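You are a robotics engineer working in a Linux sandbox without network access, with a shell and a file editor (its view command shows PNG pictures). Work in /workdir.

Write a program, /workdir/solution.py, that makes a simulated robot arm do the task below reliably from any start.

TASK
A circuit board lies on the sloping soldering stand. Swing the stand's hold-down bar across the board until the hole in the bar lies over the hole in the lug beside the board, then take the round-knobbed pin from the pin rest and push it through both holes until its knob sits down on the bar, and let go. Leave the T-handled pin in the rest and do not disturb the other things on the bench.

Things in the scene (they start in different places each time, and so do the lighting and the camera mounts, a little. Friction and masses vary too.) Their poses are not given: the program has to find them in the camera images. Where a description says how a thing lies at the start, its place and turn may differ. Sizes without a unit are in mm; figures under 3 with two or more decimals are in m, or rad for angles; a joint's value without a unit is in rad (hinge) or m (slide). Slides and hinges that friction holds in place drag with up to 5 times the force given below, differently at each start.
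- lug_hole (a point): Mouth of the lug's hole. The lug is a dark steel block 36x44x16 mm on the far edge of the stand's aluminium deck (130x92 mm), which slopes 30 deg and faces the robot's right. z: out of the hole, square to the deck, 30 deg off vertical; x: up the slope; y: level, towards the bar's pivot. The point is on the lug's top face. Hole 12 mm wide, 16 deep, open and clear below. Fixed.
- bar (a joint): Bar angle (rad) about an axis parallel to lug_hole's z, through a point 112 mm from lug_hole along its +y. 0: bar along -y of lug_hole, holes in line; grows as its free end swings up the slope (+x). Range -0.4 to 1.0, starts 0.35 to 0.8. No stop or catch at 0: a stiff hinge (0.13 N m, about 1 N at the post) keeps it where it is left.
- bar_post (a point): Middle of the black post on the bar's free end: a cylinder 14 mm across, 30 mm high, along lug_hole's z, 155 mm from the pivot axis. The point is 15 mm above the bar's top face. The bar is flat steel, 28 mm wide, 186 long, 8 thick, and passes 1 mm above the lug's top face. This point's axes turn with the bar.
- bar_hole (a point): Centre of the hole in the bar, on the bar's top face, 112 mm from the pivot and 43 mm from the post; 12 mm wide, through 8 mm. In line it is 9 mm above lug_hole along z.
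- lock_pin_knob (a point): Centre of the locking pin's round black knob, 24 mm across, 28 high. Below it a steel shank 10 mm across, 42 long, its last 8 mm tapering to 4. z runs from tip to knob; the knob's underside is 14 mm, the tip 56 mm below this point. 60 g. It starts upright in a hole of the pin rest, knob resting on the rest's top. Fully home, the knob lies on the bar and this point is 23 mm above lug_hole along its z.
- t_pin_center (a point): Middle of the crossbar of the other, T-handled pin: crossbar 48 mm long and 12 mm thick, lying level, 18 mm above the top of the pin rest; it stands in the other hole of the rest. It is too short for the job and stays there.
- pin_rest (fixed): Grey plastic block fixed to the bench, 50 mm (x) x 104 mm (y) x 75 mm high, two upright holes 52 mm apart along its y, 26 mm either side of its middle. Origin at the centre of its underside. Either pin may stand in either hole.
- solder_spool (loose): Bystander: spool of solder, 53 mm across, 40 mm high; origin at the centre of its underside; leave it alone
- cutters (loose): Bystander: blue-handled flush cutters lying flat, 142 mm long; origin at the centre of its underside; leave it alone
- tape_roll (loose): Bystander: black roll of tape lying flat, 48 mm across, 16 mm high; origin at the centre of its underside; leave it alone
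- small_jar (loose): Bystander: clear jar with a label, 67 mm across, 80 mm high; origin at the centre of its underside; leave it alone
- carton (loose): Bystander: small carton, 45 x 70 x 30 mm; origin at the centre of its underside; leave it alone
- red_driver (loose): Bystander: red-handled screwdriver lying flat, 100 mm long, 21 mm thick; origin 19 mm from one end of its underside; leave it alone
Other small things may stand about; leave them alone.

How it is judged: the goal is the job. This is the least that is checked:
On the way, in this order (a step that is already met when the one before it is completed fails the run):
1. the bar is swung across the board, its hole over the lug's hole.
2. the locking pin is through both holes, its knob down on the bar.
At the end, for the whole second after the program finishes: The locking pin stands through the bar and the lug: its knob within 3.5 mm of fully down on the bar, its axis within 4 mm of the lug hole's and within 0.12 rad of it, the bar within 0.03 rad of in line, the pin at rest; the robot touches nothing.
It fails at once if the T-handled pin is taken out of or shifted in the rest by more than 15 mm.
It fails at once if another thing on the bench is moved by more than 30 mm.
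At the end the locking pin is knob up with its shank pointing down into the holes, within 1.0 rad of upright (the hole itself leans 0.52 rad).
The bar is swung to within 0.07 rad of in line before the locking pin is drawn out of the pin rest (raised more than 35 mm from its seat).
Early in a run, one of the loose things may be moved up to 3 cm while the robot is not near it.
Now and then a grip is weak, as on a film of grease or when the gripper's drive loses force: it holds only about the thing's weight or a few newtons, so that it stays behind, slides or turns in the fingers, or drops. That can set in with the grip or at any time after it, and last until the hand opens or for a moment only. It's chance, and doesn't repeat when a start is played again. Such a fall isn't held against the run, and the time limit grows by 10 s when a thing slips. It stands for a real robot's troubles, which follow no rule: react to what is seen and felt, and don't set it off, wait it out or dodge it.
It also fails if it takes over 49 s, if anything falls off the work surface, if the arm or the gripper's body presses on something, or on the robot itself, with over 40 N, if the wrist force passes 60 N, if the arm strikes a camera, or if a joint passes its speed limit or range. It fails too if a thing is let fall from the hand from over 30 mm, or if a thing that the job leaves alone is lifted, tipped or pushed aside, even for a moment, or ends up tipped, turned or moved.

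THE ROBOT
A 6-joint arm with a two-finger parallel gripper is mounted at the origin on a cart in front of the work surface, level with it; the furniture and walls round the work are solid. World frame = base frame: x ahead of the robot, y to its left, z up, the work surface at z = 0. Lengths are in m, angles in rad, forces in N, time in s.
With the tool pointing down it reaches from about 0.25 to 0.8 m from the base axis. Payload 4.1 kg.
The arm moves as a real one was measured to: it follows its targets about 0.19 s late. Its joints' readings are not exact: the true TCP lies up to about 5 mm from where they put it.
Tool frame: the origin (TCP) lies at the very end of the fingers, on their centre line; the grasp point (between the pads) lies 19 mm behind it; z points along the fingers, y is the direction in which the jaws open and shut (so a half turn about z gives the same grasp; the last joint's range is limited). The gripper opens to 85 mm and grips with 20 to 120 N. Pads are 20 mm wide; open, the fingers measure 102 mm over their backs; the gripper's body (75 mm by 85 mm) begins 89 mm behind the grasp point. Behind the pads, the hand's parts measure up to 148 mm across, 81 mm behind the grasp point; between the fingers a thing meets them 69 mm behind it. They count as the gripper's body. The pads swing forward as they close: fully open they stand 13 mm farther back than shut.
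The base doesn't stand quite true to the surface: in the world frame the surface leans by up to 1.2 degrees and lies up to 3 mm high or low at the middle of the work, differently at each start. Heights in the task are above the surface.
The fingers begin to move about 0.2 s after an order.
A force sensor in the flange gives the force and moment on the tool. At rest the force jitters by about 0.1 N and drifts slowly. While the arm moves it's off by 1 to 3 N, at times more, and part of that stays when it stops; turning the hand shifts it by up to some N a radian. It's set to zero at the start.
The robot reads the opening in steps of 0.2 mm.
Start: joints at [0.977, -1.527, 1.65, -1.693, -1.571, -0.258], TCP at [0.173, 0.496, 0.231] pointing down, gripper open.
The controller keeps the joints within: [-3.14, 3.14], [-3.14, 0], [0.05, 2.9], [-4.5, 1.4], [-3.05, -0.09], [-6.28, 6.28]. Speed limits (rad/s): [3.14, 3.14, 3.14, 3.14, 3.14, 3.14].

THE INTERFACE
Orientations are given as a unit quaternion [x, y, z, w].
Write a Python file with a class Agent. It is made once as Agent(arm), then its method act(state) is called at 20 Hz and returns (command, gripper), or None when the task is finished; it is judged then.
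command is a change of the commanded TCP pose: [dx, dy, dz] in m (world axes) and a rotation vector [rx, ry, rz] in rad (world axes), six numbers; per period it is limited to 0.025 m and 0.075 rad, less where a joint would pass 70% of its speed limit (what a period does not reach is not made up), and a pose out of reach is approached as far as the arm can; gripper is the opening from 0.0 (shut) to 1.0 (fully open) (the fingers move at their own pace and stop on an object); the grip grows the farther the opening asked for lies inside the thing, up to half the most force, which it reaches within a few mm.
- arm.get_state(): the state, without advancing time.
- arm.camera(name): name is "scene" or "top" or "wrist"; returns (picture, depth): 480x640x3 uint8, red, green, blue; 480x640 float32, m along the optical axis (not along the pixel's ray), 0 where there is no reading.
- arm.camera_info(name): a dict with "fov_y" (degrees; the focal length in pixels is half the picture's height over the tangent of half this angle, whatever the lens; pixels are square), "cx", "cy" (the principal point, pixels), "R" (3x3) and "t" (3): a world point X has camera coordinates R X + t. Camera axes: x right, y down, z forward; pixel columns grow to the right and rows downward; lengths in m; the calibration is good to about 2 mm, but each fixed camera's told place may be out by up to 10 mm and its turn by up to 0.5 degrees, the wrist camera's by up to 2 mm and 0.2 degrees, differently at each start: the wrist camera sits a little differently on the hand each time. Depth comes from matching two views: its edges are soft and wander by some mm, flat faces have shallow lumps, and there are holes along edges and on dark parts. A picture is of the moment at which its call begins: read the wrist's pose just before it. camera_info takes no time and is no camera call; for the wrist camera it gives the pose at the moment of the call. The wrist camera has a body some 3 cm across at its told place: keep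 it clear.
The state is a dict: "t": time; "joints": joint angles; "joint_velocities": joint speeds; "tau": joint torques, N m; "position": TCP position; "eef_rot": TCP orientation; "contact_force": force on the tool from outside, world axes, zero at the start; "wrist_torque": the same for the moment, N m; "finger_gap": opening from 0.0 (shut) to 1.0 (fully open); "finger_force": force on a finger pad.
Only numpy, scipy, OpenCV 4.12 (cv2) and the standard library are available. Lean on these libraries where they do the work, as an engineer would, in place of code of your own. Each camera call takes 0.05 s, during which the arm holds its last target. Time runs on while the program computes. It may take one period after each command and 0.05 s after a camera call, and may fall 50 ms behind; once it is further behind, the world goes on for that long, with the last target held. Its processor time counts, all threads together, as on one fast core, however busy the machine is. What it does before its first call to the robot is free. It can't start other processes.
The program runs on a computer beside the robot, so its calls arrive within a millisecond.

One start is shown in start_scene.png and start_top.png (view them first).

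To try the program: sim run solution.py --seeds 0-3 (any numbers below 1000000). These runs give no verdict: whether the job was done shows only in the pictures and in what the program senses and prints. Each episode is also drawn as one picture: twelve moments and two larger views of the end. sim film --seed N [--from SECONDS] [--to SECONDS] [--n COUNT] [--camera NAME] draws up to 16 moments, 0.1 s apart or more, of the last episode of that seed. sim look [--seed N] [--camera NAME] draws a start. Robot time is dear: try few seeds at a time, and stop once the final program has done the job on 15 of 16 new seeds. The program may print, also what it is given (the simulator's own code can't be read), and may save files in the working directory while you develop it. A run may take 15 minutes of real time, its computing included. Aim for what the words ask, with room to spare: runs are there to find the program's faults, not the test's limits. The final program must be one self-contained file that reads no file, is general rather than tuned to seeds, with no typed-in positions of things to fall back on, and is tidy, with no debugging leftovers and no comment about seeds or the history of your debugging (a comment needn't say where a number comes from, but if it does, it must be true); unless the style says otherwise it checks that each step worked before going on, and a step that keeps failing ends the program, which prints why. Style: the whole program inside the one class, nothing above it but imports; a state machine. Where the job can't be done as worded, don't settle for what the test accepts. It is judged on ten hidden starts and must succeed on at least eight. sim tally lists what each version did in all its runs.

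View /workdir/start_scene.png

View /workdir/start_top.png

```bash
cd /workdir; ls -la; sim --help; sim run --help; sim look --help; sim film --help; nproc; python3 -c "import scipy, numpy, cv2; print(scipy.__version__, numpy.__version__, cv2.__version__)"; pip list 2>/dev/null
```

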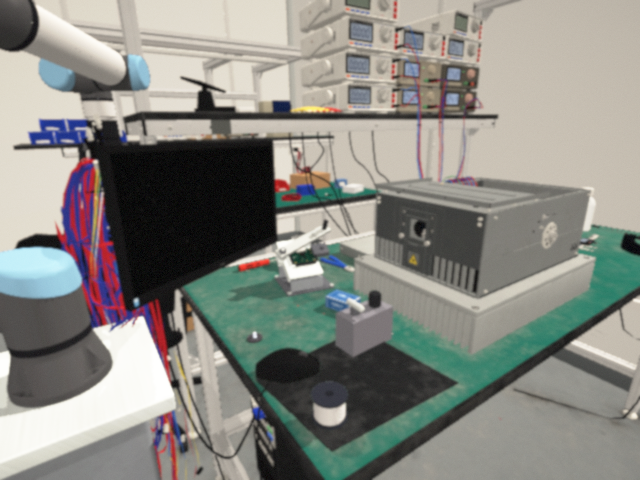

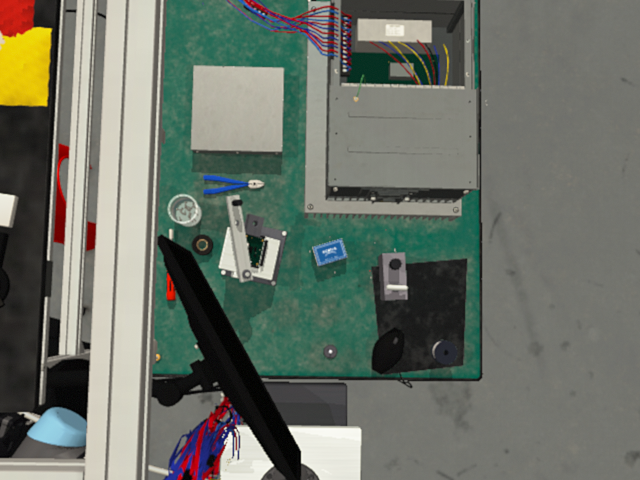

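```text
total 840
drwxr-xr-x  3 agent agent   4096 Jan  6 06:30 .
drwxr-xr-x 23 root  root    4096 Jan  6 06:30 ..
drwxr-xr-x  2 agent agent   4096 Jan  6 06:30 pics
-rw-r--r--  1 agent agent 452508 Jan  1  1970 start_scene.png
-rw-r--r--  1 agent agent 390803 Jan  1  1970 start_top.png
usage: sim [-h] {run,look,film,tally} ...

positional arguments:
  {run,look,film,tally}

options:
  -h, --help            show this help message and exit
usage: sim run [-h] [--seeds SEEDS] [--film] program

positional arguments:
  program

options:
  -h, --help     show this help message and exit
  --seeds SEEDS
  --film
usage: sim look [-h] [--seed SEED] [--camera CAMERA]

options:
  -h, --help       show this help message and exit
  --seed SEED
  --camera CAMERA
usage: sim film [-h] [--seed SEED] [--from START] [--to STOP] [--n N]
                [--camera CAMERA]

options:
  -h, --help       show this help message and exit
  --seed SEED
  --from START
  --to STOP
  --n N
  --camera CAMERA
4
1.16.1 2.3.5 4.12.0
```

```bash
cd /workdir; mkdir -p d; cat > cap.py <<'E'
import numpy as np, pickle, time, os
class Agent:
    def __init__(s, arm):
        s.arm=arm
    def act(s, st):
        out={'st':st}
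        for n in ['scene','top','wrist']:
            info=s.arm.camera_info(n); im,d=s.arm.camera(n)
            out[n]=(im,d,info); print(n,info)
        print(st)
        i=0
        while os.path.exists(f'/workdir/d/cap{i}.pkl'): i+=1
        pickle.dump(out,open(f'/workdir/d/cap{i}.pkl','wb'))
        return None
E
sim run cap.py --seeds 0-5; ls d pics; sim tally
```

```text
seed 0: ran (1.45 s)
  peaks (forces smoothed over 0.04 s; joint_speed as a share of its limit): {'wrist_N': 0.02, 'joint_speed': 0.0}
  printed:
    scene {'fov_y': 67.46532604957898, 'cx': 318.00876510164255, 'cy': 245.73974036154445, 'R': array([[ 0.84126924, -0.53912891, -0.04007591],
           [-0.19148188, -0.22782643, -0.95468833],
           [ 0.50556973,  0.81082374, -0.29489678]]), 't': array([-0.46122514,  0.21224841,  0.64700037])}
    top {'fov_y': 41.992907730455016, 'cx': 312.90412917010127, 'cy': 250.92768588084422, 'R': array([[-1.67196544e-04, -9.99952172e-01, -9.77888022e-03],
           [-9.97148498e-01,  9.04667131e-04, -7.54589546e-02],
           [ 7.54641922e-02,  9.73837925e-03, -9.97100958e-01]]), 't': array([-0.01124245,  0.55915045,  1.39888544])}
    wrist {'fov_y': 51.15023230630554, 'cx': 318.4066844853923, 'cy': 240.7951433153569, 'R': array([[ 0.94390381, -0.33021751,  0.00141174],
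           [-0.3217254 , -0.91864943,  0.22929454],
           [-0.07442017, -0.21688618, -0.97335606]]), 't': array([0.01260737, 0.48141915, 0.5456269 ])}
    {'t': 0.0, 'joints': array([ 0.976884, -1.527108,  1.649616, -1.6932  , -1.5708  , -0.258132]), 'joint_velocities': array([ 0.00120922, -0.0005922 , -0.00296214, -0.00018826, -0.00221647,
           -0.0001906 ]), 'tau': array([-2.16964105e-02, -2.53517798e+01, -2.29210148e+01, -2.50277822e+00,
           -1.25695387e-02,  1.63328740e-03]), 'position': array([0.17299952, 0.49565715, 0.23115494]), 'eef_rot': array([ 8.15323867e-01,  5.79005173e-01, -4.81850999e-05,  2.00646277e-05]), 'contact_force': array([0., 0., 0.]), 'wrist_torque': array([-8.67642838e-05, -1.22080119e-03,  7.38475337e-04]), 'finger_force': 0.0, 'finger_gap': 0.9997189695550351}
seed 1: ran (1.45 s)
  peaks (forces smoothed over 0.04 s; joint_speed as a share of its limit): {'wrist_N': 0.01, 'joint_speed': 0.0}
  printed:
    scene {'fov_y': 67.46532604957898, 'cx': 318.00876510164255, 'cy': 245.73974036154445, 'R': array([[ 0.8390456 , -0.54380326, -0.01674798],
           [-0.18621932, -0.25812553, -0.9479945 ],
           [ 0.51119942,  0.79852941, -0.31784576]]), 't': array([-0.480017  ,  0.2086371 ,  0.61806092])}
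    top {'fov_y': 41.992907730455016, 'cx': 312.90412917010127, 'cy': 250.92768588084422, 'R': array([[-0.01908763, -0.99980817,  0.0043917 ],
           [-0.99920297,  0.01892168, -0.03514829],
           [ 0.03505845, -0.0050591 , -0.99937246]]), 't': array([-0.01428972,  0.52007706,  1.41017921])}
    wrist {'fov_y': 51.15023230630554, 'cx': 318.4066844853923, 'cy': 240.7951433153569, 'R': array([[ 0.94390387, -0.33021735,  0.00141172],
           [-0.32172523, -0.91864946,  0.22929465],
           [-0.0744202 , -0.21688629, -0.97335603]]), 't': array([0.01260531, 0.4814188 , 0.54562715])}
    {'t': 0.0, 'joints': array([ 0.976908, -1.527096,  1.649604, -1.693212, -1.5708  , -0.258096]), 'joint_velocities': array([-4.41568559e-05,  4.82230096e-04, -1.86752177e-03, -5.26305081e-04,
            3.01441680e-03,  1.34920173e-03]), 'tau': array([-5.01485352e-01, -2.45722968e+01, -2.29980640e+01, -2.53432019e+00,
           -1.95080695e-02,  3.72622979e-03]), 'position': array([0.17299254, 0.49566859, 0.23115592]), 'eef_rot': array([ 8.15327341e-01,  5.79000281e-01, -4.25678625e-05,  1.79557638e-05]), 'contact_force': array([0., 0., 0.]), 'wrist_torque': array([0.01414978, 0.00943264, 0.00533179]), 'finger_force': 0.0, 'finger_gap': 0.9997189695550351}
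seed 2: ran (1.45 s)
  peaks (forces smoothed over 0.04 s; joint_speed as a share of its limit): {'wrist_N': 0.02, 'joint_speed': 0.0}
  printed:
    scene {'fov_y': 67.46532604957898, 'cx': 318.00876510164255, 'cy': 245.73974036154445, 'R': array([[ 0.84264647, -0.53846391, -0.00188235],
           [-0.16475862, -0.25450082, -0.95293438],
           [ 0.51264171,  0.80329693, -0.30317078]]), 't': array([-0.46794551,  0.1866651 ,  0.64553152])}
    top {'fov_y': 41.992907730455016, 'cx': 312.90412917010127, 'cy': 250.92768588084422, 'R': array([[-0.02997618, -0.99934943, -0.0200537 ],
           [-0.9964551 ,  0.03145506, -0.07802444],
           [ 0.07860447,  0.01764374, -0.99674974]]), 't': array([-0.00604135,  0.54476459,  1.4208975 ])}
    wrist {'fov_y': 51.15023230630554, 'cx': 318.4066844853923, 'cy': 240.7951433153569, 'R': array([[ 0.94390386, -0.33021737,  0.00141153],
           [-0.3217252 , -0.91864946,  0.22929472],
           [-0.07442039, -0.2168863 , -0.97335602]]), 't': array([0.01260394, 0.48141939, 0.54562731])}
    {'t': 0.0, 'joints': array([ 0.97692 , -1.527096,  1.649616, -1.6932  , -1.570812, -0.258084]), 'joint_velocities': array([-0.00067538, -0.0008    ,  0.00074986,  0.00131856,  0.00098087,
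           -0.00157447]), 'tau': array([ 9.09085284e-02, -2.55415726e+01, -2.29009027e+01, -2.49493008e+00,
           -9.43594158e-03, -2.87449096e-03]), 'position': array([0.1729852 , 0.49566198, 0.23114885]), 'eef_rot': array([ 8.15327340e-01,  5.79000281e-01, -5.16904904e-05,  2.77936385e-05]), 'contact_force': array([0., 0., 0.]), 'wrist_torque': array([-0.00021722,  0.00205565,  0.00155016]), 'finger_force': 0.0, 'finger_gap': 0.9997189695550351}
seed 3: ran (1.45 s)
  peaks (forces smoothed over 0.04 s; joint_speed as a share of its limit): {'wrist_N': 0.02, 'joint_speed': 0.0}
  printed:
    scene {'fov_y': 67.46532604957898, 'cx': 318.00876510164255, 'cy': 245.73974036154445, 'R': array([[ 0.85663661, -0.51433308,  0.0404377 ],
           [-0.11823074, -0.27200085, -0.9550063 ],
           [ 0.50219042,  0.81331238, -0.29381586]]), 't': array([-0.46356813,  0.1765183 ,  0.63563064])}
    top {'fov_y': 41.992907730455016, 'cx': 312.90412917010127, 'cy': 250.92768588084422, 'R': array([[-0.01227228, -0.99990022, -0.00699534],
           [-0.99679249,  0.01278684, -0.0790015 ],
           [ 0.07908307,  0.00600337, -0.99684995]]), 't': array([-0.02120756,  0.53567971,  1.41168898])}
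    wrist {'fov_y': 51.15023230630554, 'cx': 318.4066844853923, 'cy': 240.7951433153569, 'R': array([[ 0.94390386, -0.33021736,  0.00141156],
           [-0.32172521, -0.91864947,  0.22929467],
           [-0.07442035, -0.21688626, -0.97335603]]), 't': array([0.0126064 , 0.48141864, 0.54562695])}
    {'t': 0.0, 'joints': array([ 0.976908, -1.527096,  1.649592, -1.6932  , -1.570776, -0.258096]), 'joint_velocities': array([-0.00072764,  0.00102224, -0.00030887,  0.00117202, -0.00057371,
           -0.00118778]), 'tau': array([ 5.78117657e-01, -2.56383616e+01, -2.28900708e+01, -2.48645832e+00,
            2.28570706e-02, -6.17927180e-04]), 'position': array([0.17298673, 0.49567321, 0.23116058]), 'eef_rot': array([ 8.15327341e-01,  5.79000280e-01, -4.67884815e-05,  6.72249288e-06]), 'contact_force': array([0., 0., 0.]), 'wrist_torque': array([-0.01113934,  0.00174473,  0.0084918 ]), 'finger_force': 0.0, 'finger_gap': 0.9997189695550351}
seed 4: ran (1.45 s)
  peaks (forces smoothed over 0.04 s; joint_speed as a share of its limit): {'wrist_N': 0.03, 'joint_speed': 0.0}
  printed:
    scene {'fov_y': 67.46532604957898, 'cx': 318.00876510164255, 'cy': 245.73974036154445, 'R': array([[ 0.83981079, -0.54284815, -0.00580708],
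           [-0.19695222, -0.29469115, -0.93507591],
           [ 0.50589293,  0.78643055, -0.35439995]]), 't': array([-0.47285179,  0.20587396,  0.633402  ])}
    top {'fov_y': 41.992907730455016, 'cx': 312.90412917010127, 'cy': 250.92768588084422, 'R': array([[-0.03542955, -0.99932758,  0.00944077],
           [-0.99717472,  0.03472396, -0.06660952],
           [ 0.06623691, -0.01177404, -0.99773446]]), 't': array([-0.01284267,  0.56021143,  1.39090772])}
    wrist {'fov_y': 51.15023230630554, 'cx': 318.4066844853923, 'cy': 240.7951433153569, 'R': array([[ 0.94390381, -0.33021752,  0.00141149],
           [-0.32172535, -0.91864942,  0.22929466],
           [-0.07442045, -0.21688622, -0.97335603]]), 't': array([0.01260508, 0.48141875, 0.54562719])}
    {'t': 0.0, 'joints': array([ 0.976908, -1.527096,  1.649604, -1.693188, -1.570788, -0.258096]), 'joint_velocities': array([-4.49574118e-05,  8.00320482e-04, -7.07042598e-04, -1.05595418e-03,
           -7.69769637e-04,  1.50950369e-04]), 'tau': array([-3.58450719e-01, -2.46072500e+01, -2.29999305e+01, -2.53238847e+00,
           -1.81735988e-02, -2.19961217e-03]), 'position': array([0.17298533, 0.49566453, 0.23115352]), 'eef_rot': array([ 8.15327340e-01,  5.79000280e-01, -5.59114429e-05,  1.65597473e-05]), 'contact_force': array([0., 0., 0.]), 'wrist_torque': array([ 0.00197603, -0.00369584,  0.0172947 ]), 'finger_force': 0.0, 'finger_gap': 0.9997189695550351}
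seed 5: ran (1.45 s)
  peaks (forces smoothed over 0.04 s; joint_speed as a share of its limit): {'wrist_N': 0.03, 'joint_speed': 0.0}
  printed:
    scene {'fov_y': 67.46532604957898, 'cx': 318.00876510164255, 'cy': 245.73974036154445, 'R': array([[ 0.83079379, -0.55606516, -0.02394172],
           [-0.1705813 , -0.21344114, -0.96194849],
           [ 0.5297959 ,  0.80326485, -0.2721799 ]]), 't': array([-0.47042884,  0.22339218,  0.60130372])}
    top {'fov_y': 41.992907730455016, 'cx': 312.90412917010127, 'cy': 250.92768588084422, 'R': array([[-0.02254955, -0.99963493, -0.01488347],
           [-0.99617323,  0.02372391, -0.08411942],
           [ 0.08444181,  0.01292966, -0.99634452]]), 't': array([-0.01520842,  0.54712205,  1.4109025 ])}
    wrist {'fov_y': 51.15023230630554, 'cx': 318.4066844853923, 'cy': 240.7951433153569, 'R': array([[ 0.9439039 , -0.33021727,  0.00141166],
           [-0.32172514, -0.91864951,  0.22929461],
           [-0.07442022, -0.21688625, -0.97335604]]), 't': array([0.01260514, 0.4814195 , 0.54562712])}
    {'t': 0.0, 'joints': array([ 0.976908, -1.527108,  1.649604, -1.693224, -1.570788, -0.25812 ]), 'joint_velocities': array([ 3.45448765e-04,  1.97976886e-03, -8.00338090e-04, -1.83472434e-03,
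            4.40676044e-04,  2.54448796e-05]), 'tau': array([-2.60739467e-02, -2.55742720e+01, -2.29024541e+01, -2.49061388e+00,
           -2.27811541e-02,  1.82827577e-03]), 'position': array([0.17299109, 0.49567305, 0.23116321]), 'eef_rot': array([ 8.15320393e-01,  5.79010065e-01, -3.34449985e-05,  8.11810802e-06]), 'contact_force': array([0., 0., 0.]), 'wrist_torque': array([-0.01664426, -0.00585397, -0.00141999]), 'finger_force': 0.0, 'finger_gap': 0.9997189695550351}
6 run
d:
cap0.pkl
cap1.pkl
cap2.pkl
cap3.pkl
cap4.pkl
cap5.pkl

pics:
version 1, cap.py: 6 runs, on seeds 0-5; peak wrist force 0 N, highest fall 0 mm, largest shift of a thing to be left alone 0 mm
The program as it stands hasn't run.
```

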